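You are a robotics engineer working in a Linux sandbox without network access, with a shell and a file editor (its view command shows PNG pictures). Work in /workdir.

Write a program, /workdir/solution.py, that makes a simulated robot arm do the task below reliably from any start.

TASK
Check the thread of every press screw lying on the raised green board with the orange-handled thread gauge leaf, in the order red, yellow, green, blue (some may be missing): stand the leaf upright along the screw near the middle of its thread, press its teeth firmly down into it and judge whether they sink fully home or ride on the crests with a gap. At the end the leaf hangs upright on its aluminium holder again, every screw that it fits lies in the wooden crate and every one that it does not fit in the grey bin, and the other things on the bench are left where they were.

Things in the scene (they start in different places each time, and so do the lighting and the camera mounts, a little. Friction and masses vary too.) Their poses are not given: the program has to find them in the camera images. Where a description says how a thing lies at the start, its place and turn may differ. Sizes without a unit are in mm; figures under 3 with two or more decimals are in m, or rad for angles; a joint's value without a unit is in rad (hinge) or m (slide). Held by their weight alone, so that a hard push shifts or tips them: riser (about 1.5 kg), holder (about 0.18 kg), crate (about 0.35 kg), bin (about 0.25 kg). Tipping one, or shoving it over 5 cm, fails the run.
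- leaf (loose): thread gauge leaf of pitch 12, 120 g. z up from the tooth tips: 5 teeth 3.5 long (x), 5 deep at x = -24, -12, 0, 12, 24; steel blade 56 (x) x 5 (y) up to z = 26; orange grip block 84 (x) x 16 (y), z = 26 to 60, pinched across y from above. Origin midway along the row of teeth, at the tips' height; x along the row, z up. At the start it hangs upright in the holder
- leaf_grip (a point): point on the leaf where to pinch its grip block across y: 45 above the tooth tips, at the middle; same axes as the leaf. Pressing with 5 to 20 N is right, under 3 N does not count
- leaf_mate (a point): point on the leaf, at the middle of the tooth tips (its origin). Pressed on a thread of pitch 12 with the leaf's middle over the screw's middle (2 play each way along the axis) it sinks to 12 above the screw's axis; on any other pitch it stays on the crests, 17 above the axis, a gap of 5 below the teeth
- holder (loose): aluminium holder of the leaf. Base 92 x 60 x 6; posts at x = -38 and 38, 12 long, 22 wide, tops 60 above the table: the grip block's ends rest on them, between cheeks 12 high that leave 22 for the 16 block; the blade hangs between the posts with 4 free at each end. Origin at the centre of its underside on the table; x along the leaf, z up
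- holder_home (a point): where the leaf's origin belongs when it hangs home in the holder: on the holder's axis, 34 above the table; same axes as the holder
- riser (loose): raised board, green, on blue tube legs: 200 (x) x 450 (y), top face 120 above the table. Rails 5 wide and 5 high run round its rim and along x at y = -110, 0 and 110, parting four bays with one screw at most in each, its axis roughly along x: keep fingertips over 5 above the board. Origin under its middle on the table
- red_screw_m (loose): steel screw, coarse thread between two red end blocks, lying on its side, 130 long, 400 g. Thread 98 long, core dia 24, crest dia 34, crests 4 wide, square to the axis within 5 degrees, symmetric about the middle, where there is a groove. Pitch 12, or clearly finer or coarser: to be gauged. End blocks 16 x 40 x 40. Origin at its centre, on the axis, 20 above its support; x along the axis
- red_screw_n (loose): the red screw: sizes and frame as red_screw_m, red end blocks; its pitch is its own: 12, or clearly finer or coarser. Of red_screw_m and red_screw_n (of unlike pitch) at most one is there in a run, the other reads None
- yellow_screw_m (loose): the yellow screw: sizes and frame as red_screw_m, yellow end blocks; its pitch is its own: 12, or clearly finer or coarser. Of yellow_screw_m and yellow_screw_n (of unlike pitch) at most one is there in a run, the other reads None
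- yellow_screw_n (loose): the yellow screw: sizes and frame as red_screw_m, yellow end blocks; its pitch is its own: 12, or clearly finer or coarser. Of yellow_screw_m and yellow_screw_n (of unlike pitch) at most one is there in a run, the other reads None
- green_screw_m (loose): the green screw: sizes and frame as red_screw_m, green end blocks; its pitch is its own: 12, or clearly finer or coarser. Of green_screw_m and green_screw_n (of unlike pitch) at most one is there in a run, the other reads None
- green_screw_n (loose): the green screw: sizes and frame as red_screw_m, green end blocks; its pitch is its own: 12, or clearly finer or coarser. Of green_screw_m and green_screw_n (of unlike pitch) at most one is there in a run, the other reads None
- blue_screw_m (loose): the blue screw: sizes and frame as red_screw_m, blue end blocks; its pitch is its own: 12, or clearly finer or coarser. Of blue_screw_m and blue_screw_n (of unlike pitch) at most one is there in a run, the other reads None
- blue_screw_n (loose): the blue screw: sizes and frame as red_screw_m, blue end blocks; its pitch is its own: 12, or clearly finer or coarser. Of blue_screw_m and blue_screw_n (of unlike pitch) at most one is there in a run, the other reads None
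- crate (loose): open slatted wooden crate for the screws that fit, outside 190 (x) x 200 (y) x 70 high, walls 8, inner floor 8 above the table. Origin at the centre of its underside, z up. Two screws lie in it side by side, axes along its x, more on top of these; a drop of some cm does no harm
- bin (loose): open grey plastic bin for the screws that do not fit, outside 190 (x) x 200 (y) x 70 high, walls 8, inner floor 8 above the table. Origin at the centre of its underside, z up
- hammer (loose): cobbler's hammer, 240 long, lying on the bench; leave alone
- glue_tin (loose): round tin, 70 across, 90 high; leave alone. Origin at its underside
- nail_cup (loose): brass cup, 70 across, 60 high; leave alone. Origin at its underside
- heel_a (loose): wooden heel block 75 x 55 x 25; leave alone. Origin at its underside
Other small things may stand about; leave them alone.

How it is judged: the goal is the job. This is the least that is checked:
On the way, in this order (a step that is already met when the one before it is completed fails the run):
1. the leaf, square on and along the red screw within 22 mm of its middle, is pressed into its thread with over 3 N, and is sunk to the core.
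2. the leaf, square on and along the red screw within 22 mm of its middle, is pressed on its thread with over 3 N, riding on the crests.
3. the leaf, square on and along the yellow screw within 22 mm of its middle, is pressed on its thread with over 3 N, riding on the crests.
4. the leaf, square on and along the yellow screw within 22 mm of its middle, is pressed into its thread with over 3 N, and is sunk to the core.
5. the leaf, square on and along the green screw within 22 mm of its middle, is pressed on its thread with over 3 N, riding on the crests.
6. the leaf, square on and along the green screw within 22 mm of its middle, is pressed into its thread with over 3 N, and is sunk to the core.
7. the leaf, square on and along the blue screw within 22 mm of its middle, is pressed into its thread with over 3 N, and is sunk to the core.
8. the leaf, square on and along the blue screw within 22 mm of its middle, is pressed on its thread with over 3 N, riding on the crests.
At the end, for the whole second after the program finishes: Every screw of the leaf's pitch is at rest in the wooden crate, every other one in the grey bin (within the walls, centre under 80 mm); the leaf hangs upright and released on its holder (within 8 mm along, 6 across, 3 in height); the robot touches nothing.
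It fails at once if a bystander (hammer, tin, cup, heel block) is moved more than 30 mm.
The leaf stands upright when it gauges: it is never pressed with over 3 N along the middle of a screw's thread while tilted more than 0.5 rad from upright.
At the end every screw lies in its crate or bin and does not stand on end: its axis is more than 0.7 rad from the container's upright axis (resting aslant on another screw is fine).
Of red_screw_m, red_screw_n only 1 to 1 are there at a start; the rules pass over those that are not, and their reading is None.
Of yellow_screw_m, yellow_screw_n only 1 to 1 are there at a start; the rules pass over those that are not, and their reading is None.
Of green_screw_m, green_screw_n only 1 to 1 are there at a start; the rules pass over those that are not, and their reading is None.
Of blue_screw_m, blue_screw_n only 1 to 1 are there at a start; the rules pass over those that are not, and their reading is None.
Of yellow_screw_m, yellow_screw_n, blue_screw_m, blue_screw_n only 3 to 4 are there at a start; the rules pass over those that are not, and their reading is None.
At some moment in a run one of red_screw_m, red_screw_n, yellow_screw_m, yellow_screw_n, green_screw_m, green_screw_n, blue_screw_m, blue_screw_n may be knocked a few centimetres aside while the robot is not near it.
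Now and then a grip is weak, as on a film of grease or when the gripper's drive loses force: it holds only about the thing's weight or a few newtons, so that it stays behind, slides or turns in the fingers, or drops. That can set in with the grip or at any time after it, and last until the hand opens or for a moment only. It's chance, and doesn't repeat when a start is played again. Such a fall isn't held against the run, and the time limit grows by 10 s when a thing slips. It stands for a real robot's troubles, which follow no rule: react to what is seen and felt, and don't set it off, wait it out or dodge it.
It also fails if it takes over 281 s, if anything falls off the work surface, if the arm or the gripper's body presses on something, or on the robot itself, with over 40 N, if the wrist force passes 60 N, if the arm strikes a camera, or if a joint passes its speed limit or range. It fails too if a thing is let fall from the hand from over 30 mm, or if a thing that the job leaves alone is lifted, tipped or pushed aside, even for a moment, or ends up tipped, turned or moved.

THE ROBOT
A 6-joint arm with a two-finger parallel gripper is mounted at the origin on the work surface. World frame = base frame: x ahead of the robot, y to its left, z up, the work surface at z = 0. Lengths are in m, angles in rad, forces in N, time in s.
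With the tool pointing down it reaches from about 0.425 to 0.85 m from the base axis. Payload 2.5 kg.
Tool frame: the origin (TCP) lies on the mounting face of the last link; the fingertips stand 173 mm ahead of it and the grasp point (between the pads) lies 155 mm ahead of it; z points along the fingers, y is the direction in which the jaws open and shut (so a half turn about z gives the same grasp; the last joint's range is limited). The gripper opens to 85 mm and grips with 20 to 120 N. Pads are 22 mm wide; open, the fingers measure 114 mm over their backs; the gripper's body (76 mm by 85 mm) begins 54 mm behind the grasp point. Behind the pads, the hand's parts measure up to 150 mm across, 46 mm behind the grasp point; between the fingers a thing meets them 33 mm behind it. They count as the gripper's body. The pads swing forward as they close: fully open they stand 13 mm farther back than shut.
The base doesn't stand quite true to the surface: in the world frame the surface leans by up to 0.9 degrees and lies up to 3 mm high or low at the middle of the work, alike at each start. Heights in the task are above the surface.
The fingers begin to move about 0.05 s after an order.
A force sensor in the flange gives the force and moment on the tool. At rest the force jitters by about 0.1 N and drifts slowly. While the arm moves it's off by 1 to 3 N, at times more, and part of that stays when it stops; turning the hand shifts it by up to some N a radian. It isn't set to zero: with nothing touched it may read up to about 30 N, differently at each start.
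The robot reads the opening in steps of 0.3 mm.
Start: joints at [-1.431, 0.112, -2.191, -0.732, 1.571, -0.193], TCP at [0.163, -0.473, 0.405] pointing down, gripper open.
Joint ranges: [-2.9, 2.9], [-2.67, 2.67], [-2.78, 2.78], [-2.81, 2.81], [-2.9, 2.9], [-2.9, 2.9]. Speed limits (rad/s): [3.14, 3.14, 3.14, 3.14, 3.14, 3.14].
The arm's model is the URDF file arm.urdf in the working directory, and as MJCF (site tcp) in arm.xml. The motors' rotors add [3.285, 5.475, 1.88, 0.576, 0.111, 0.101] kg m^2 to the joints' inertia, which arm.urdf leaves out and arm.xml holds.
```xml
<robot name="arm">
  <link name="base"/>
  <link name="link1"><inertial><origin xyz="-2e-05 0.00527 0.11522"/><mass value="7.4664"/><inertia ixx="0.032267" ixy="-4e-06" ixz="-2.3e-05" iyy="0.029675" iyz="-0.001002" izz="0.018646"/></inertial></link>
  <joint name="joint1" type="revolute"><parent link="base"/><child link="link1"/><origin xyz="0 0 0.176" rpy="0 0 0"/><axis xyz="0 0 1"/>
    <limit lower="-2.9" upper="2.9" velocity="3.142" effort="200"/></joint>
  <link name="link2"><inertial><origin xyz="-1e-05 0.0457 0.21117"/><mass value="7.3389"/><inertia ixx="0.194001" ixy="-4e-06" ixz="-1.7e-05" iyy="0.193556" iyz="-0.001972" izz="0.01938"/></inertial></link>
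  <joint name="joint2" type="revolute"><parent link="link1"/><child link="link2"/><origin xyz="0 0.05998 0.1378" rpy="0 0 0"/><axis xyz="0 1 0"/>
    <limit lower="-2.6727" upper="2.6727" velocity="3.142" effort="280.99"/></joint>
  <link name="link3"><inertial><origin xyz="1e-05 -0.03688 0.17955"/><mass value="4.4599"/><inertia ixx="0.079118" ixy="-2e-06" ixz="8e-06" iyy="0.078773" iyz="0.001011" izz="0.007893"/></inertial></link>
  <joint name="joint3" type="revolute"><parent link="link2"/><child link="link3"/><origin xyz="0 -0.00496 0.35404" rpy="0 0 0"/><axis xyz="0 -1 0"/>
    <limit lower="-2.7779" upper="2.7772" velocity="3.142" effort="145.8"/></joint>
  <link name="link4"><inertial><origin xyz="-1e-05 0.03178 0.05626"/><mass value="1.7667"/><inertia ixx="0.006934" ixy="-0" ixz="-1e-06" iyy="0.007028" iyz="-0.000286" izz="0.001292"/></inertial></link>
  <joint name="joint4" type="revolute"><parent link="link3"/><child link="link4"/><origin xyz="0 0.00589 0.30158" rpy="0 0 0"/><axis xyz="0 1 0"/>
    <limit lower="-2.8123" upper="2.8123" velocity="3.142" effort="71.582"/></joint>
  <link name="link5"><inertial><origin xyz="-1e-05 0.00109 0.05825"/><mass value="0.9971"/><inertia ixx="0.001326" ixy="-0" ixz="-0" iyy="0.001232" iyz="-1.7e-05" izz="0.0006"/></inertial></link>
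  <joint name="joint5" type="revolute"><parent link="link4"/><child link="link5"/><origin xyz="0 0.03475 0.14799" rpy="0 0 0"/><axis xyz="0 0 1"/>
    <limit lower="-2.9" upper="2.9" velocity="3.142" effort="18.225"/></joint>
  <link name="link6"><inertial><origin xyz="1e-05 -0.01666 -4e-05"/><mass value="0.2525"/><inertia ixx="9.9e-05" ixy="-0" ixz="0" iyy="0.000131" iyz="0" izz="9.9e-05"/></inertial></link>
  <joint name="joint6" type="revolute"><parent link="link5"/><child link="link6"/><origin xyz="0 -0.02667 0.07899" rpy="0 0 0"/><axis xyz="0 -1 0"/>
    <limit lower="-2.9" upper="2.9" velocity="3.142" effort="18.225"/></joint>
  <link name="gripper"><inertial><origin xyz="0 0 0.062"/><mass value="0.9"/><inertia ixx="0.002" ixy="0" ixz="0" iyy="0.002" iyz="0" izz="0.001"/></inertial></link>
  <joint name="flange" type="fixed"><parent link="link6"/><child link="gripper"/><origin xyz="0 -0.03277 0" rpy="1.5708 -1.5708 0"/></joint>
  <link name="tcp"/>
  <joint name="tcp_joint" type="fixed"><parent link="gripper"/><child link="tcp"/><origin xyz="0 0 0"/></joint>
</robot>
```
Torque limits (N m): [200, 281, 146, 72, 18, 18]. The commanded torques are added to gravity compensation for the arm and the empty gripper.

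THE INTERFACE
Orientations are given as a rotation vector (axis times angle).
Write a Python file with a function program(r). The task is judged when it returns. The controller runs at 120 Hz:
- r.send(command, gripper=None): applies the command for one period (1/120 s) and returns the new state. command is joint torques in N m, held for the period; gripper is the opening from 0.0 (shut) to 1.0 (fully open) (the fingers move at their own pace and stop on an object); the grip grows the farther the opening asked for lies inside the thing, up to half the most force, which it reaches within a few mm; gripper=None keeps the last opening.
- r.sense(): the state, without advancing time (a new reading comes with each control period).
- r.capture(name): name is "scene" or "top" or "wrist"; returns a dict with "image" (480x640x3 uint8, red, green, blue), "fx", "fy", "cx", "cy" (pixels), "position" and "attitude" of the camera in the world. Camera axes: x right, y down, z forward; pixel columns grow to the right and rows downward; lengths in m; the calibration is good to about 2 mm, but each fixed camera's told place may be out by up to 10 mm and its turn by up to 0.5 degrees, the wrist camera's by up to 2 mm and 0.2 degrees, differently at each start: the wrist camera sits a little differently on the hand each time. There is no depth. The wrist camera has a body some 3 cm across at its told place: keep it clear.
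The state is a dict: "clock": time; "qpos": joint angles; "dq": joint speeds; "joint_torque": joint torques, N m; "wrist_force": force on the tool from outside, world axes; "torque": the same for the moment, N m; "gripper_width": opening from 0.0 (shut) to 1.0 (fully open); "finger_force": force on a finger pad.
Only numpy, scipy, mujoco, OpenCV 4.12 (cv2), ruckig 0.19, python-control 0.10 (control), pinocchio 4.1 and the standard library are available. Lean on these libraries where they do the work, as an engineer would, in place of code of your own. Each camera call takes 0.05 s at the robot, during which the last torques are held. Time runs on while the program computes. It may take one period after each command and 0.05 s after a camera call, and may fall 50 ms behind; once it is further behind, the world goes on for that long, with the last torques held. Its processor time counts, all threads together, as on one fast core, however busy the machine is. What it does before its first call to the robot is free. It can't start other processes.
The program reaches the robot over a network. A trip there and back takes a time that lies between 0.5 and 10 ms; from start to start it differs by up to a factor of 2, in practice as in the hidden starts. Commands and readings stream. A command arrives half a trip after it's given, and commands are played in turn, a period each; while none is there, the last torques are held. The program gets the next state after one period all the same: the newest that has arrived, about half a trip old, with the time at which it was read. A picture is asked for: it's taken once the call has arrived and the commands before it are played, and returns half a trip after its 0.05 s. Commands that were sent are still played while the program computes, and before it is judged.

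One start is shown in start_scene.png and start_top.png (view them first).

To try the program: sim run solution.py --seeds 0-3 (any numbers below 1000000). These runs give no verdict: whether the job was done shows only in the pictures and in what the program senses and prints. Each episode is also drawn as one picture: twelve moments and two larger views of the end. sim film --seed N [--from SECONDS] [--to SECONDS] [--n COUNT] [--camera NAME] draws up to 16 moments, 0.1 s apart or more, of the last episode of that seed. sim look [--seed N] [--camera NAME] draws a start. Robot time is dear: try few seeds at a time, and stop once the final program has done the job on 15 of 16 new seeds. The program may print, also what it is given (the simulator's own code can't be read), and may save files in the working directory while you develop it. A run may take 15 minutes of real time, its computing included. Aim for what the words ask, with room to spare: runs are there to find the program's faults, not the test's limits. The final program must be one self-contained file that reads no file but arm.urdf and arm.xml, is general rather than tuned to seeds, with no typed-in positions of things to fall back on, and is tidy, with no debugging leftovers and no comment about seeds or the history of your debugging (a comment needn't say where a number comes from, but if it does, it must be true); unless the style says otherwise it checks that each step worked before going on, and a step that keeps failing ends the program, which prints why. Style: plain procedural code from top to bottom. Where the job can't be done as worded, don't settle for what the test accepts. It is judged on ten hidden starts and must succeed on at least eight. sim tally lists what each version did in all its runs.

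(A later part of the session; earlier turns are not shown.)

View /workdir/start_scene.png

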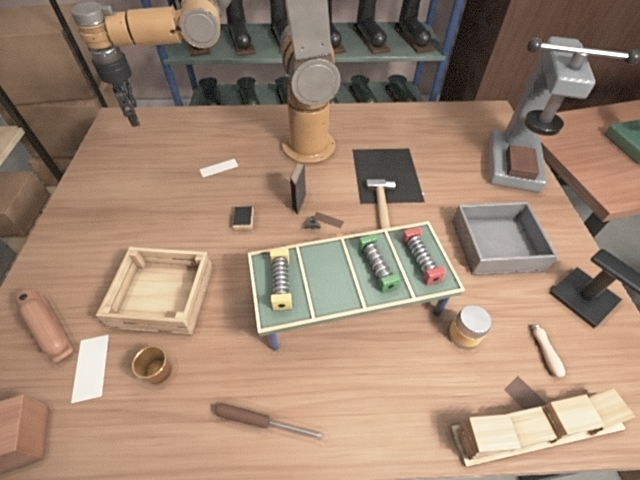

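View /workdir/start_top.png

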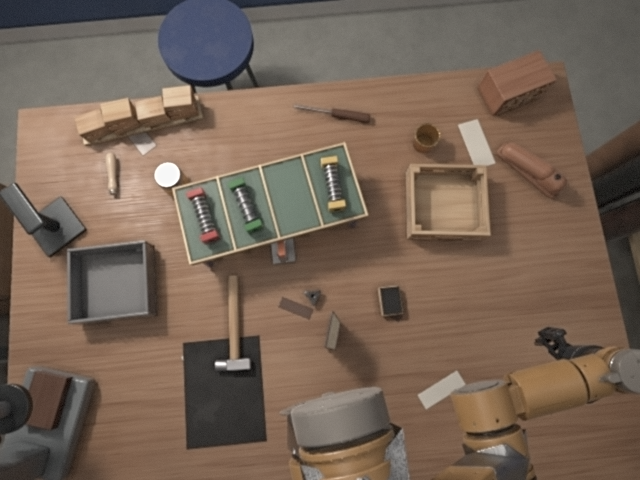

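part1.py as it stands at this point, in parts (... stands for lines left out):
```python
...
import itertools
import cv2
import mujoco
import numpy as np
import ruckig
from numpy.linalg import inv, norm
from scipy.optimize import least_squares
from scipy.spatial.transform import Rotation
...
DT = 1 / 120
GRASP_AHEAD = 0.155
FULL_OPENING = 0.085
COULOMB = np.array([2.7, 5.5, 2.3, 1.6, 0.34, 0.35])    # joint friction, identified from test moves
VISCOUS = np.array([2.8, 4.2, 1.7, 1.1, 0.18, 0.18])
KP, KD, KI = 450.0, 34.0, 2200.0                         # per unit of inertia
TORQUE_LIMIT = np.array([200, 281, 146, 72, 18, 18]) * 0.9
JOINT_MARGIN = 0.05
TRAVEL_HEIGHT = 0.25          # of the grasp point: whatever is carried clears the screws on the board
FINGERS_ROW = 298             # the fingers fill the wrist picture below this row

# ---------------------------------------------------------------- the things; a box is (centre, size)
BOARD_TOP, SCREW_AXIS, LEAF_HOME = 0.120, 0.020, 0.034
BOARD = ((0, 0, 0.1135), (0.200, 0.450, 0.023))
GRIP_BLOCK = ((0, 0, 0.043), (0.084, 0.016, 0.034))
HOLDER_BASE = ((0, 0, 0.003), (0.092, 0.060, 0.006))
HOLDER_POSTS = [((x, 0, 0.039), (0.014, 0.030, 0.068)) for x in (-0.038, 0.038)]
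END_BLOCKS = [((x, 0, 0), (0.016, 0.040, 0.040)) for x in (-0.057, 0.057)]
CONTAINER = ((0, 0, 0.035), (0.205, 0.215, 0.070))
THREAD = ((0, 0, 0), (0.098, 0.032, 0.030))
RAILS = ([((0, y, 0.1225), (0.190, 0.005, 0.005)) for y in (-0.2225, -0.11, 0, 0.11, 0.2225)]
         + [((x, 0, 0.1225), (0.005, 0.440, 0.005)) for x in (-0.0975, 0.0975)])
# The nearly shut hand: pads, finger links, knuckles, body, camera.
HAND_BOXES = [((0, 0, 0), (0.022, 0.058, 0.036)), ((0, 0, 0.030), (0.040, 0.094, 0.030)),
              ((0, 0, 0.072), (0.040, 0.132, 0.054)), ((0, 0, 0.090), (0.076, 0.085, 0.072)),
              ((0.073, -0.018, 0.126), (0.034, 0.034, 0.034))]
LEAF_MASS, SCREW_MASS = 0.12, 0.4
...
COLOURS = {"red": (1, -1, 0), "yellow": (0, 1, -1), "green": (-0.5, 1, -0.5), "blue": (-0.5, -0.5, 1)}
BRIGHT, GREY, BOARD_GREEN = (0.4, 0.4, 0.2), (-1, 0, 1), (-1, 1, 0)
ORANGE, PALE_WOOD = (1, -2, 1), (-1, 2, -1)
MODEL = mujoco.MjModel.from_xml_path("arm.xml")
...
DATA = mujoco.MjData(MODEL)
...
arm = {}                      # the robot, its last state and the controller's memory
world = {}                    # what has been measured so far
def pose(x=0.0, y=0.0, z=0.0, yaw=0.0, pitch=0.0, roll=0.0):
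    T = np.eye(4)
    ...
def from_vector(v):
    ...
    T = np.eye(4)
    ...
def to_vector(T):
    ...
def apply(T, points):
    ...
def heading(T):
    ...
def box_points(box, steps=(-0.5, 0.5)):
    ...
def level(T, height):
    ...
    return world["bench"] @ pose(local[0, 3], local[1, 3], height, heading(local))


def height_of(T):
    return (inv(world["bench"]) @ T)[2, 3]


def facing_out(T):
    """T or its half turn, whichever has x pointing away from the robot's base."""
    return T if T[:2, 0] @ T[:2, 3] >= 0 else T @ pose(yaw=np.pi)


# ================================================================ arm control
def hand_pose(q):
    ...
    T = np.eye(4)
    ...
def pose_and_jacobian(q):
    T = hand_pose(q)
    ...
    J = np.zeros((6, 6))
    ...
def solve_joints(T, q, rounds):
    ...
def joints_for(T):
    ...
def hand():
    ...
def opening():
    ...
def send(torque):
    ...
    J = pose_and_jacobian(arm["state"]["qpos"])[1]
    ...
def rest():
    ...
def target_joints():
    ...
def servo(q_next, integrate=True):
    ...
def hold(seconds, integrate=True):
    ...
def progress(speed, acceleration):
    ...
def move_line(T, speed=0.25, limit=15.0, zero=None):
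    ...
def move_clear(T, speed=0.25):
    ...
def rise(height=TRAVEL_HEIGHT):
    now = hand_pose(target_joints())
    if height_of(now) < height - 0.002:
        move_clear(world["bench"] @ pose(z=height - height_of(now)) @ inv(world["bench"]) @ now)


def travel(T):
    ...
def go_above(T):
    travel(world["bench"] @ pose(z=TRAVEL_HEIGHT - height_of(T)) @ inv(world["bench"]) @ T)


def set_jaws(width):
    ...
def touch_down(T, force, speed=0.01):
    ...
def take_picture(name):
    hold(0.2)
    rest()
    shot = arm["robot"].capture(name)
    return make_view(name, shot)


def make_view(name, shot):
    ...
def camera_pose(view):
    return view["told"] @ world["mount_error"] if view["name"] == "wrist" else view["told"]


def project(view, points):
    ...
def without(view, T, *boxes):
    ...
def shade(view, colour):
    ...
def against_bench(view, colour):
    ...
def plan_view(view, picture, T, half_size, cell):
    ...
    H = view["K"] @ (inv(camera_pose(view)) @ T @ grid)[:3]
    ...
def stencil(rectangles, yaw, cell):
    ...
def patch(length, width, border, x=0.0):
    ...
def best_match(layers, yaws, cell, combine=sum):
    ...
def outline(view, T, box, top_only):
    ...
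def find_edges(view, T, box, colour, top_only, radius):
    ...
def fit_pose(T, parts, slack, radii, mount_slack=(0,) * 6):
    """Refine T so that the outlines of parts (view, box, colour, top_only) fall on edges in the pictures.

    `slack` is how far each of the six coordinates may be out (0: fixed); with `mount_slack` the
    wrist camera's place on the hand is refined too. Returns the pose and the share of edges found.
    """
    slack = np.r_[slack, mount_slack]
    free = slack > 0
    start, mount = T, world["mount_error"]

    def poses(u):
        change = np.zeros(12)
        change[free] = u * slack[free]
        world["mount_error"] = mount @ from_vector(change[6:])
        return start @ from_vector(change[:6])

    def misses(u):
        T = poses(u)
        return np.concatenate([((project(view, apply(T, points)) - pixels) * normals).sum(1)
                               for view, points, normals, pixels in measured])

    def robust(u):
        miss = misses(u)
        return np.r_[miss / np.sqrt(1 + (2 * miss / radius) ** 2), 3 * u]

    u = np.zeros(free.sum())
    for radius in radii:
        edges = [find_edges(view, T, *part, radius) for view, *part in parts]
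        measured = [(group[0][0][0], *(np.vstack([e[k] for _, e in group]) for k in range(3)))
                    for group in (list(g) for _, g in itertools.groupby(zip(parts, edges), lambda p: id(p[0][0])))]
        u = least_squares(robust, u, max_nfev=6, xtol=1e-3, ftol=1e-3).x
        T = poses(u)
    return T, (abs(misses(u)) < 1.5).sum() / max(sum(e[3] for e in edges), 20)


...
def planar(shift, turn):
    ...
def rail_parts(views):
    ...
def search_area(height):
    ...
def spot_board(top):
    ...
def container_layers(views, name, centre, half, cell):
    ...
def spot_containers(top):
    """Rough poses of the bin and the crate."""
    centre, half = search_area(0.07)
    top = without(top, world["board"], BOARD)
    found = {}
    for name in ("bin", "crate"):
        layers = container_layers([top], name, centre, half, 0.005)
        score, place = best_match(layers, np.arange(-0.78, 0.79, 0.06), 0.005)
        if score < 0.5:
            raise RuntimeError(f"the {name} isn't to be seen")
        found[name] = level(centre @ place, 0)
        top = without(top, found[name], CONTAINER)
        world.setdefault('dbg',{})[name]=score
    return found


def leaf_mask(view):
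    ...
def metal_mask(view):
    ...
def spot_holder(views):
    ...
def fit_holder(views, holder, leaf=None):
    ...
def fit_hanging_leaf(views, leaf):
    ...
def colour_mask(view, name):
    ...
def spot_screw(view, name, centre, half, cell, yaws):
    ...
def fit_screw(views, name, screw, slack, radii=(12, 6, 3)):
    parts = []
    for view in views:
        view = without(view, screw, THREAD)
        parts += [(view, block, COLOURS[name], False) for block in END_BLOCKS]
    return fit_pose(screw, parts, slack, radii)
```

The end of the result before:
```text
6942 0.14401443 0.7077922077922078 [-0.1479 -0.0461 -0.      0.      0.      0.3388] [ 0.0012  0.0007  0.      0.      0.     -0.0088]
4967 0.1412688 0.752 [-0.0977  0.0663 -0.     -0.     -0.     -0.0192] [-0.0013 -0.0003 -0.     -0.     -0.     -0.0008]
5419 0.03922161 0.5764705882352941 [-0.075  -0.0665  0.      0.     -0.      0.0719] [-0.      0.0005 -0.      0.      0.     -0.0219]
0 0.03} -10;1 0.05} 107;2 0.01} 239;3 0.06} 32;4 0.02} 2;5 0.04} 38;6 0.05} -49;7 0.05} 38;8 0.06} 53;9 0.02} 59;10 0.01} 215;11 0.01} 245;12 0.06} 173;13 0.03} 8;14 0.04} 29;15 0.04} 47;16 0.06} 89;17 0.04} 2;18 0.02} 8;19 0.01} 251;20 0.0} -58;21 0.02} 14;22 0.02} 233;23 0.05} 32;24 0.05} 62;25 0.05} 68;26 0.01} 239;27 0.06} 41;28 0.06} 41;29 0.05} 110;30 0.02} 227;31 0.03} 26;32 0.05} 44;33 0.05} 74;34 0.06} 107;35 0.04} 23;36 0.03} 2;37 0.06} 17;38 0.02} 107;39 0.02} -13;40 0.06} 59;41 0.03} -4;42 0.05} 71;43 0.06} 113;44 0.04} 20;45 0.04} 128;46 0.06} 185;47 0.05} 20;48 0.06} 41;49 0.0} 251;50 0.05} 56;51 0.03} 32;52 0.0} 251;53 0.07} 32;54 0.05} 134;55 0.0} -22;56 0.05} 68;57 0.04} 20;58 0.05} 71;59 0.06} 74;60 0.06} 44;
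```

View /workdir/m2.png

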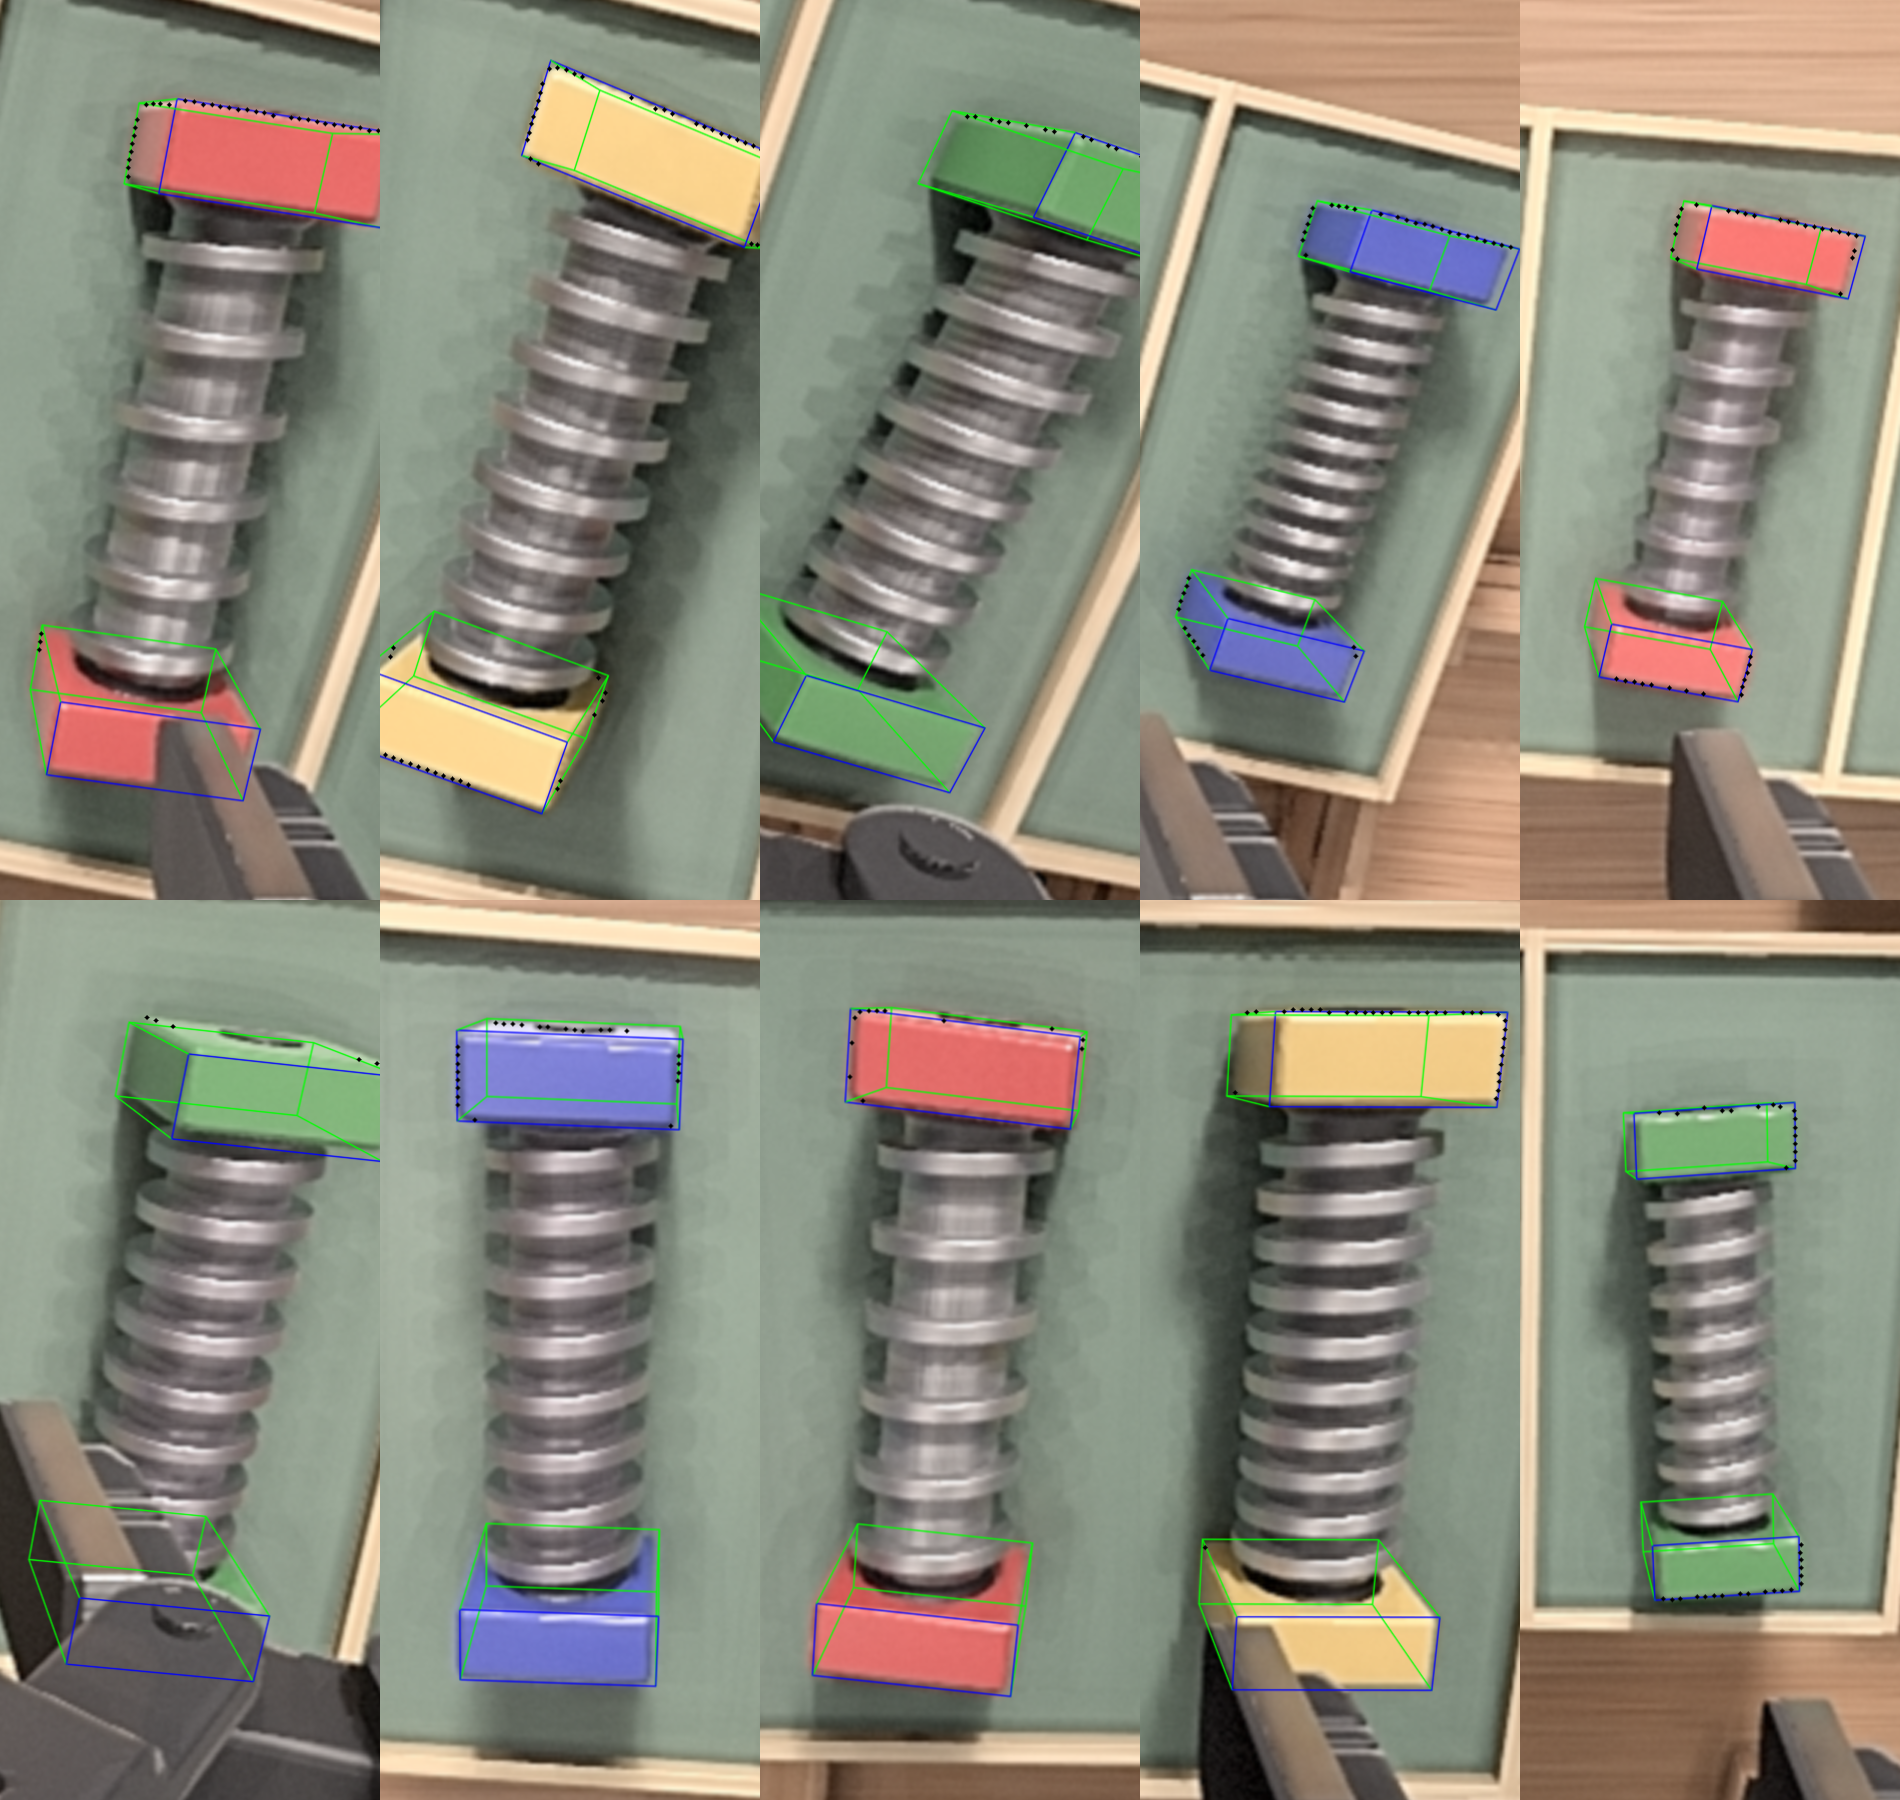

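```bash
cd /workdir; python3 - <<'E'
s=open('part1.py').read()
s=s.replace("END_BLOCKS = [((x, 0, 0), (0.016, 0.040, 0.040)) for x in (-0.057, 0.057)]","END_BLOCKS = [((x, 0, 0), (0.015, 0.039, 0.039)) for x in (-0.057, 0.057)]    # less their bevels")
s=s.replace("COLOURS[name], False) for block","COLOURS[name], True) for block")
s=s.replace("THREAD = ((0, 0, 0), (0.098, 0.032, 0.030))","THREAD = ((0, 0, 0), (0.094, 0.030, 0.028))")
s=s.replace("        world.setdefault('dbg',{})[name]=score\n","")
s=s.replace('''    shot = arm["robot"].capture(name)
    return make_view(name, shot)


def make_view(name, shot):''','''    view = make_view(name, arm["robot"].capture(name))
    return dict(view, hand=hand())


def make_view(name, shot):''')
open('part1.py','w').write(s)
E
cat > part2.py <<'E'


# ================================================================ looking round
def look_from(T):
    """Wrist picture with the camera at T's origin and the hand turned as T, or as near as the arm reaches."""
    T = T @ pose(*-world["camera_offset"])
    outward = np.r_[T[:2, 3] / norm(T[:2, 3]), 0] * (1 if norm(T[:2, 3]) < 0.55 else -1)
    for shift in np.arange(0, 0.16, 0.01):
        if joints_for(pose(*shift * outward) @ T) is not None:
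            break
    travel(pose(*shift * outward) @ T)
    return take_picture("wrist")


def look_at(T, distance):
    """Wrist picture from above T, with T in the middle of the part that the fingers leave free."""
    return look_from(T @ pose(0.1 * distance, 0, distance))


def survey():
    """Find the board, the containers, the screws and the holder; calibrate the bench and the wrist camera."""
    world.update(bench=np.eye(4), mount_error=np.eye(4), screws={})
    view = take_picture("wrist")
    world["camera_offset"] = (inv(view["hand"]) @ view["told"])[:3, 3]
    top = take_picture("top")
    world["board"] = board_in_top = facing_out(spot_board(top))
    world.update(spot_containers(top))

    views = [look_at(world["board"] @ pose(z=BOARD_TOP), 0.39)]
    board = fit_pose(world["board"], rail_parts(views), (0.02, 0.02, 0.005, 0, 0, 0.1), (24, 12, 5))[0]
    views += [look_at(board @ pose(0, 0.05 * side, BOARD_TOP, roll=-0.3 * side), 0.34) for side in (-1, 1)]
    front_views = [look_from(board @ pose(-0.24, y, 0.41, -1.65)) for y in (0.07, -0.17)]
    board, share = fit_pose(board, rail_parts(views + front_views), (0.02, 0.02, 0.01, 0.02, 0.02, 0.1),
                            (12, 6, 3, 2), mount_slack=(0.002,) * 3 + (0.003,) * 3)
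    if share < 0.5:
        raise RuntimeError("the board's rails can't be made out")
    world.update(board=board, board_home=board, bench=board @ inv(pose(board[0, 3], board[1, 3], 0, heading(board))))
    top_error = board @ inv(board_in_top)
    world["top_error"] = top_error
    top = dict(top, told=top_error @ top["told"])
    for name in ("crate", "bin"):
        world[name] = level(top_error @ world[name], 0)

    for name in COLOURS:
        score, screw = max((spot_on_board(view, name) for view in views + [top]), key=lambda found: found[0])
        if score > 0.5:
            world["screws"][name] = screw
    print("screws on the board:", ", ".join(world["screws"]))

    rough = spot_holder(front_views + [top])[1]
    starts = [rough @ pose(x) for x in (0, 0.008, 0.016, 0.024)]
    holder, share = max((fit_holder(front_views, T, T @ pose(z=LEAF_HOME)) for T in starts), key=lambda found: found[1])
    print('holder', share, to_vector(inv(board) @ holder), to_vector(world["mount_error"]), to_vector(world["bench"]))
    if share < 0.45:
        raise RuntimeError("the holder isn't to be seen: it must be far under the board, out of the hand's reach")
    world.update(holder=holder, holder_home=holder, leaf=holder @ pose(z=LEAF_HOME))
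    world["first_top"] = top


def spot_on_board(view, name):
    centre = world["board"] @ pose(z=BOARD_TOP + SCREW_AXIS)
    return spot_screw(view, name, centre, (0.13, 0.25), 0.003, np.arange(-0.9, 0.91, 0.1))


def measure_board():
    view = look_at(world["board"] @ pose(z=BOARD_TOP), 0.36)
    board, share = fit_pose(world["board"], rail_parts([view]), planar(0.02, 0.1), (16, 8, 3))
    if share < 0.5:
        raise RuntimeError("the board isn't where it should be")
    world["board"] = board


def measure_holder_and_leaf():
    """Refine the poses of the holder and the leaf in it; False if the leaf isn't seen hanging there."""
    view = look_from(world["holder"] @ pose(0, 0, 0.335))
    leaf, leaf_share = fit_hanging_leaf([view], world["leaf"])
    holder, holder_share = fit_holder([view], world["holder"], leaf)
    print('  holder/leaf', holder_share, leaf_share, to_vector(inv(world["holder"]) @ holder), to_vector(inv(holder) @ leaf))
    if min(leaf_share, holder_share) < 0.45:
        return False
    world.update(holder=holder, leaf=leaf)
    return True


# ================================================================ making room for the leaf
def clearance(points, board, with_screws=True):
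    """How far points stay from the board and the screws on it when they are lowered to their places."""
    local = apply(inv(board), points)
    gaps = [1.0]
    for half, height in [((0.1, 0.225), 0.128)] + with_screws * [((0.088, 0.205), 0.164)]:
        outside = abs(local[local[:, 2] < height, :2]) - half
        gaps += list(norm(outside.clip(0), axis=1) + outside.max(1, initial=-1).clip(None, 0))
    return min(gaps)


def hand_clearance(T, board):
    return clearance(apply(T, np.vstack([box_points(box, np.linspace(-0.5, 0.5, 5)) for box in HAND_BOXES])), board)


def leaf_clearance(leaf, board):
    return clearance(apply(leaf, box_points(GRIP_BLOCK, np.linspace(-0.5, 0.5, 9))), board)


def choose_grip(grips, leaves, board):
    """The first of the grips with which the hand reaches the leaf at all these poses and clears the board."""
    for grip in grips:
        hands = [leaf @ grip for leaf in leaves]
        if all(hand_clearance(T, board) > 0.003 and joints_for(T) is not None for T in hands):
            return grip
    return None


def shifted(T, shift):
    """T moved by (x, y) along the bench."""
    return pose(*world["bench"][:3, :2] @ shift) @ T


def shift_between(T, goal):
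    return world["bench"][:3, :2].T @ (goal[:3, 3] - T[:3, 3])


def plan_room():
    """Least shifts of riser and holder after which the leaf lifts out past the board: (riser's, holder's)."""
    board, leaf = world["board"], world["holder"] @ pose(z=LEAF_HOME)
    for push in (0, 0.015, 0.025, 0.035, 0.04, MOST_SHIFT):
        riser_shift = shift_between(board, board @ pose(push))
        moved = shifted(board, riser_shift)
        for pull, turn in itertools.product(np.linspace(0, MOST_SHIFT, 16), (0, 0.3, -0.3, 0.6, -0.6)):
            holder_shift = shift_between(board, board @ pose(yaw=turn) @ pose(-pull))
            goal = shifted(leaf, holder_shift)
            room = LEAF_ROOM if push == MOST_SHIFT else LEAF_ROOM + 0.002
            if leaf_clearance(goal, moved) < room or choose_grip(LIFT_GRIPS, [goal], moved) is None:
                continue
            if pull == 0 or (way_is_free(holder_shift) and choose_grip(SLIDE_GRIPS, [leaf, goal], moved) is not None):
                return riser_shift, holder_shift
    raise RuntimeError(f"the leaf hangs {-1000 * leaf_clearance(leaf, board):.0f} mm under the board, and there is "
                       "no way to free it without shoving the riser or the holder too far or into other things")


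def way_is_free(shift):
    return True


def push_riser(goal):
    """Slide the riser along its x to the goal with the fingertips against its long edge."""
    for _ in range(3):
        board = world["board"]
        distance = (inv(board) @ goal)[0, 3]
        if abs(distance) < 0.0015:
            return
        side = -np.sign(distance)
        contact = board @ pose(side * (0.1 + 0.011), 0, 0.107 + 0.011)
        start, end = contact @ pose(side * 0.012), contact @ pose(distance)
        set_jaws(0.06)
        go_above(start)
        move_clear(start, 0.15)
        zero = hold(0.2)
        through = move_line(end, 0.02, 42.0, zero)
        print('  push', through, arm["force"] - zero)
        pushed = (inv(contact) @ hand())[0, 3]
        move_line(contact @ pose(pushed + side * 0.012), 0.05, 50.0, zero)
        world["board"] = board @ pose(pushed)
        measure_board()
        print('  board moved', to_vector(inv(world["board_home"]) @ world["board"]))
        for name, screw in world["screws"].items():
            world["screws"][name] = world["board"] @ inv(board) @ screw
        if not through:
            raise RuntimeError("the riser is too hard to push")
    raise RuntimeError("the riser doesn't go where it is pushed")


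def pinch_leaf(grip):
    """Pinch the hanging leaf; returns whether the fingers stopped on its block."""
    T = world["leaf"] @ grip
    set_jaws(0.03)
    go_above(T)
    move_clear(level(T, height_of(T) + 0.035) @ inv(level(T, 0)) @ level(T, 0) @ inv(level(T, height_of(T))) @ T, 0.2)
    if not move_line(T, 0.05, 8.0, hold(0.1)):
        raise RuntimeError("the fingers met something on the way down to the leaf")
    hold(0.15)
    set_jaws(0.0)
    print('  pinch', opening(), arm["state"]["finger_force"])
    return 0.012 < opening() < 0.02


def slide_holder(goal):
    """Slide the holder along the bench to the goal's place, with the leaf as a handle."""
    for _ in range(4):
        if not measure_holder_and_leaf():
            raise RuntimeError("the leaf isn't hanging in its holder")
        holder = world["holder"]
        shift = (inv(holder) @ goal)[:2, 3]
        if norm(shift) < 0.002:
            return
        centred = holder @ pose(*shift, LEAF_HOME + 0.0005)
        grip = choose_grip(SLIDE_GRIPS, [world["leaf"], centred], world["board"])
        if grip is None:
            raise RuntimeError("the board leaves no room to take hold of the leaf")
        if pinch_leaf(grip):
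            play = np.clip(shift / 0.001, -1, 1) * (0.004, 0.003)
            move_line(world["leaf"] @ pose(z=0.0005) @ grip, 0.01)
            zero = hold(0.1)
            free = move_line(centred @ pose(*play) @ grip, 0.025, 10.0, zero)
            print('  slide', free, arm["force"] - zero)
            if not free:
                raise RuntimeError("the holder is held back by something")
            move_line(centred @ grip, 0.02)
            world.update(holder=holder @ pose(*shift), leaf=holder @ pose(*shift, LEAF_HOME))
        set_jaws(0.03)
        rise()
    raise RuntimeError("the holder doesn't follow the leaf")


# ================================================================ the leaf
def leaf_in_hand(view):
    """The leaf's pose in the hand, measured in a wrist picture; None if it isn't there."""
    view = without(dict(view, clear=np.ones_like(view["clear"])), view["hand"], *PADS)
    view["clear"][420:] = 0
    leaf, share = fit_pose(view["hand"] @ world["held"], [(view, GRIP_BLOCK, COLOURS["red"], False)],
                           (0.01, 0, 0.01, 0, 0.2, 0), (24, 12, 6, 3))
    print('  held', round(share, 2), 1000 * to_vector(inv(world["held"]) @ inv(view["hand"]) @ leaf), opening(), arm["state"]["finger_force"])
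    return inv(view["hand"]) @ leaf if share > 0.3 else None


def take_leaf():
    if not measure_holder_and_leaf():
        raise RuntimeError("the leaf isn't hanging in its holder")
    grip = choose_grip(LIFT_GRIPS, [world["leaf"]], world["board"])
    pinch_leaf(grip)
    world["held"] = inv(grip)
    leaf_in_hand(take_picture("wrist"))
    arm["load"] = LEAF_MASS
    move_clear(world["leaf"] @ pose(z=0.045) @ grip, 0.05)
    rise()
    leaf_in_hand(take_picture("wrist"))


def hang_leaf():
    view = look_at(world["holder"], 0.37)
    leaf_in_hand(view)
    holder, share = fit_holder([view], world["holder"], view["hand"] @ world["held"])
    print('  empty holder', share, to_vector(inv(world["holder"]) @ holder))
    home = holder @ pose(z=LEAF_HOME)
    grip = inv(world["held"])
    go_above(home @ grip)
    move_clear(home @ pose(z=0.045) @ grip, 0.15)
    move_line(home @ pose(z=0.004) @ grip, 0.035, 6.0, hold(0.1))
    touch_down(home @ pose(z=-0.003) @ grip, 3.0)
    print('  hung', to_vector(inv(home) @ hand() @ world["held"]))
    arm["load"] = 0
    set_jaws(0.03)
    world.update(holder=holder, leaf=home, held=None)
    rise()


# ================================================================ gauging
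def measure_screw(name):
    """Look at a screw on the board until it is seen squarely from above; returns that picture."""
    for _ in range(4):
        expected = world["screws"][name]
        view = look_at(expected, 0.29)
        free = view if world.get("held") is None else without(view, view["hand"] @ world["held"], GRIP_BLOCK)
        score, screw = spot_screw(free, name, level(expected, BOARD_TOP + SCREW_AXIS), (0.13, 0.12), 0.003, np.arange(-0.9, 0.91, 0.1))
        screw, share = fit_screw([free], name, screw, planar(0.01, 0.15))
        print('  screw', name, round(score, 2), round(share, 2), 1000 * to_vector(inv(expected) @ screw))
        world["screws"][name] = screw
        if norm(shift_between(expected, screw)) < 0.012:
            return view


def press(screw, along):
    """Press the teeth on the thread, `along` from its middle; returns the tips' height above the axis, or None."""
    grip = inv(world["held"])
    move_clear(screw @ pose(along, 0, 0.0215) @ grip, 0.1)
    touched = touch_down(screw @ pose(along, 0, 0.008) @ grip, 8.0)
    hold(0.2, integrate=False)
    tips = inv(screw) @ hand() @ world["held"]
    print('  press', along, touched, 1000 * to_vector(tips), arm["force"])
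    f0 = arm["force"]
    move_line(screw @ pose(along, 0, 0.0215) @ grip, 0.05, 40.0)
    print('     force', hold(0.1) - f0)
    return tips[2, 3] if touched else None


def gauge(name):
    view = measure_screw(name)
    leaf_in_hand(view)
    screw = world["screws"][name]
    go_above(screw @ inv(world["held"]))
    depth = press(screw, 0)
    crest = press(screw, 0.006)
    rise()
    return crest - depth > 0.003


# ================================================================ sorting
def measure_container(name):
    rim = level(world[name], 0.07)
    view = without(look_at(rim, 0.4), world["board"], BOARD)
    score, place = best_match(container_layers([view], name, rim, (0.16, 0.16), 0.002), np.arange(-0.12, 0.121, 0.02), 0.002)
    print('  container', name, score, to_vector(place))
    world[name] = level(rim @ place, 0)


def sort_screw(name, container, index):
    measure_screw(name)
    grip = pose(z=0.006)
    T = world["screws"][name] @ grip
    set_jaws(0.046)
    go_above(T)
    move_clear(T, 0.15)
    set_jaws(0.0)
    print('  grip', opening(), arm["state"]["finger_force"])
    zero = hold(0.1)
    arm["load"] = SCREW_MASS
    rise()
    print('  weight', hold(0.2) - zero, opening())
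    take_picture("wrist")
    slot = world[container] @ pose(0, 0.031 * (-1) ** index, 0.028 + 0.04 * (index // 2))
    go_above(slot @ grip)
    move_clear(slot @ pose(z=0.01) @ grip, 0.2)
    touch_down(slot @ pose(z=-0.006) @ grip, 3.5, 0.015)
    print('  placed', to_vector(inv(slot @ grip) @ hand()))
    arm["load"] = 0
    set_jaws(0.046)
    rise()


MOST_SHIFT, LEAF_ROOM = 0.045, 0.003
LIFT_GRIPS = [pose(0, 0, 0.045), pose(-0.006, 0, 0.05), pose(-0.012, 0, 0.052), pose(-0.017, 0, 0.054)]
SLIDE_GRIPS = LIFT_GRIPS + [pose(-0.03, 0, 0.061), pose(-0.036, 0, 0.061), pose(-0.036, 0, 0.062, pitch=-0.15), pose(-0.036, 0, 0.064, pitch=-0.3)]
PADS = [((0, y, 0.012), (0.026, 0.022, 0.066)) for y in (-0.021, 0.021)]


def program(r):
    state = r.sense()
    arm.update(robot=r, state=state, force=state["wrist_force"], target=None, load=0, jaws=FULL_OPENING)
    survey()
    riser_shift, holder_shift = plan_room()
    print('plan', riser_shift, holder_shift)
    push_riser(shifted(world["board"], riser_shift))
    if holder_shift.any():
        slide_holder(shifted(world["holder"], holder_shift))
    take_leaf()
    fits = {name: gauge(name) for name in world["screws"]}
    print(fits)
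    hang_leaf()
    slide_holder(world["holder_home"])
    for container, wanted in (("crate", True), ("bin", False)):
        names = [name for name in fits if fits[name] == wanted]
        if names:
            measure_container(container)
        for index, name in enumerate(names):
            sort_screw(name, container, index)
    push_riser(world["board_home"])
    hold(0.3)
    rest()
E
python3 - <<'E'
s=open('/workdir/part2.py').read()
s=s.replace("move_clear(level(T, height_of(T) + 0.035) @ inv(level(T, 0)) @ level(T, 0) @ inv(level(T, height_of(T))) @ T, 0.2)","move_clear(raised(T, 0.035), 0.2)")
open('/workdir/part2.py','w').write(s)
s=open('/workdir/part1.py').read()
s=s.replace('''def facing_out(T):''','''def raised(T, height):
    return pose(*height * world["bench"][:3, 2]) @ T


def facing_out(T):''')
s=s.replace('''world["bench"] @ pose(z=height - height_of(now)) @ inv(world["bench"]) @ now''','raised(now, height - height_of(now))')
s=s.replace('''world["bench"] @ pose(z=TRAVEL_HEIGHT - height_of(T)) @ inv(world["bench"]) @ T''','raised(T, TRAVEL_HEIGHT - height_of(T))')
open('/workdir/part1.py','w').write(s)
E
cat > harness.py <<'E'


# ---- development harness
import pickle, traceback, builtins, copy
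np.set_printoptions(precision=4, suppress=True, linewidth=200)
_program = program
_shots, _log = [], []
def print(*a):
    builtins.print(f'{arm["state"]["clock"]:6.1f}', *a)
class _R:
    def __init__(s, r): s.r = r
    def sense(s): return s.r.sense()
    def send(s, t, g):
        x = s.r.send(t, g)
        _log.append(np.concatenate([[x["clock"]], x["qpos"], arm["target"] if arm["target"] is not None else x["qpos"], x["wrist_force"], x["torque"], [x["gripper_width"], x["finger_force"], g]]))
        return x
    def capture(s, n):
        c = s.r.capture(n)
        _shots.append(dict(c, name=n, t=arm["state"]["clock"], q=arm["state"]["qpos"], world={k: copy.deepcopy(v) for k, v in world.items() if not (isinstance(v, dict) and 'rgb' in v)}))
        return c
def program(r):
    try:
        _program(_R(r))
    except Exception:
        builtins.print(traceback.format_exc()[-900:])
    tag = int([c for c in _shots if c["name"] == "top"][0]["position"][0] * 1e6) % 100000
    print("tag", tag)
    pickle.dump((_shots, np.array(_log)), open(f"d/r_{tag}.pkl", "wb"))
E
cat part1.py part2.py harness.py > dev.py; time sim run dev.py --seeds 16
```

```text
seed 16: ran (28.72 s, 1.45 s of it while the program computed)
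  peaks (forces smoothed over 0.04 s; joint_speed as a share of its limit): {'wrist_N': 4.56, 'joint_speed': 0.58}
  printed:
       8.5 screws on the board: red, yellow, green, blue
       8.5 holder 0.84 [-0.1879  0.0964  0.     -0.     -0.     -0.0105] [ 0.0006 -0.0015  0.002   0.001  -0.0003 -0.0003] [ 0.      0.      0.0041  0.0012  0.0126 -0.    ]
       8.5 plan [0. 0.] [0. 0.]
      11.1   holder/leaf 0.9108910891089109 0.7815126050420168 [ 0.0001  0.0004  0.      0.     -0.     -0.0012] [-0.0005 -0.0001  0.034  -0.     -0.     -0.0002]
      15.5   pinch 0.01526516393442623 60.44105529785156
      15.7   held 0.64 [  1.2772   0.       0.5599  -0.     -14.614   -0.    ] 0.015888231850117097 6.3644664734601974
      18.1   held 0.0 [-0.  0.  0. -0.  0.  0.] 0.0 0.0
      19.6   screw red 1.04 0.74 [-0.7883  0.1931  0.      0.     -0.      7.4764]
      19.6   held 0.08 [ 1.1869 -0.     -2.2614  0.     80.6251 -0.    ] 0.0 0.0
      23.2   press 0 False [ 0.0914  0.0676  8.2203  0.4797 -0.26   -0.0435] [11.0556 -0.1154 10.2975]
      23.9      force [ 0.3418 -0.0702 -0.3106]
      26.2   press 0.006 False [ 6.1423  0.1139  8.2873  0.456  -0.4264  0.7719] [11.1944 -0.2068 10.304 ]
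      26.8      force [ 0.479   0.1702 -0.4576]
    Traceback (most recent call last):
      File "/workdir/dev.py", line 932, in program
        _program(_R(r))
        ~~~~~~~~^^^^^^^
      File "/workdir/dev.py", line 897, in program
        fits = {name: gauge(name) for name in world["screws"]}
                      ~~~~~^^^^^^
      File "/workdir/dev.py", line 845, in gauge
        return crest - depth > 0.003
               ~~~~~~^~~~~~~
    TypeError: unsupported operand type(s) for -: 'NoneType' and 'NoneType'
    
      27.4 tag 55879
seed 16 drawn, picture: /workdir/pics/film_7_16.png
1 run

real	1m3.350s
user	0m0.027s
sys	0m0.011s
```

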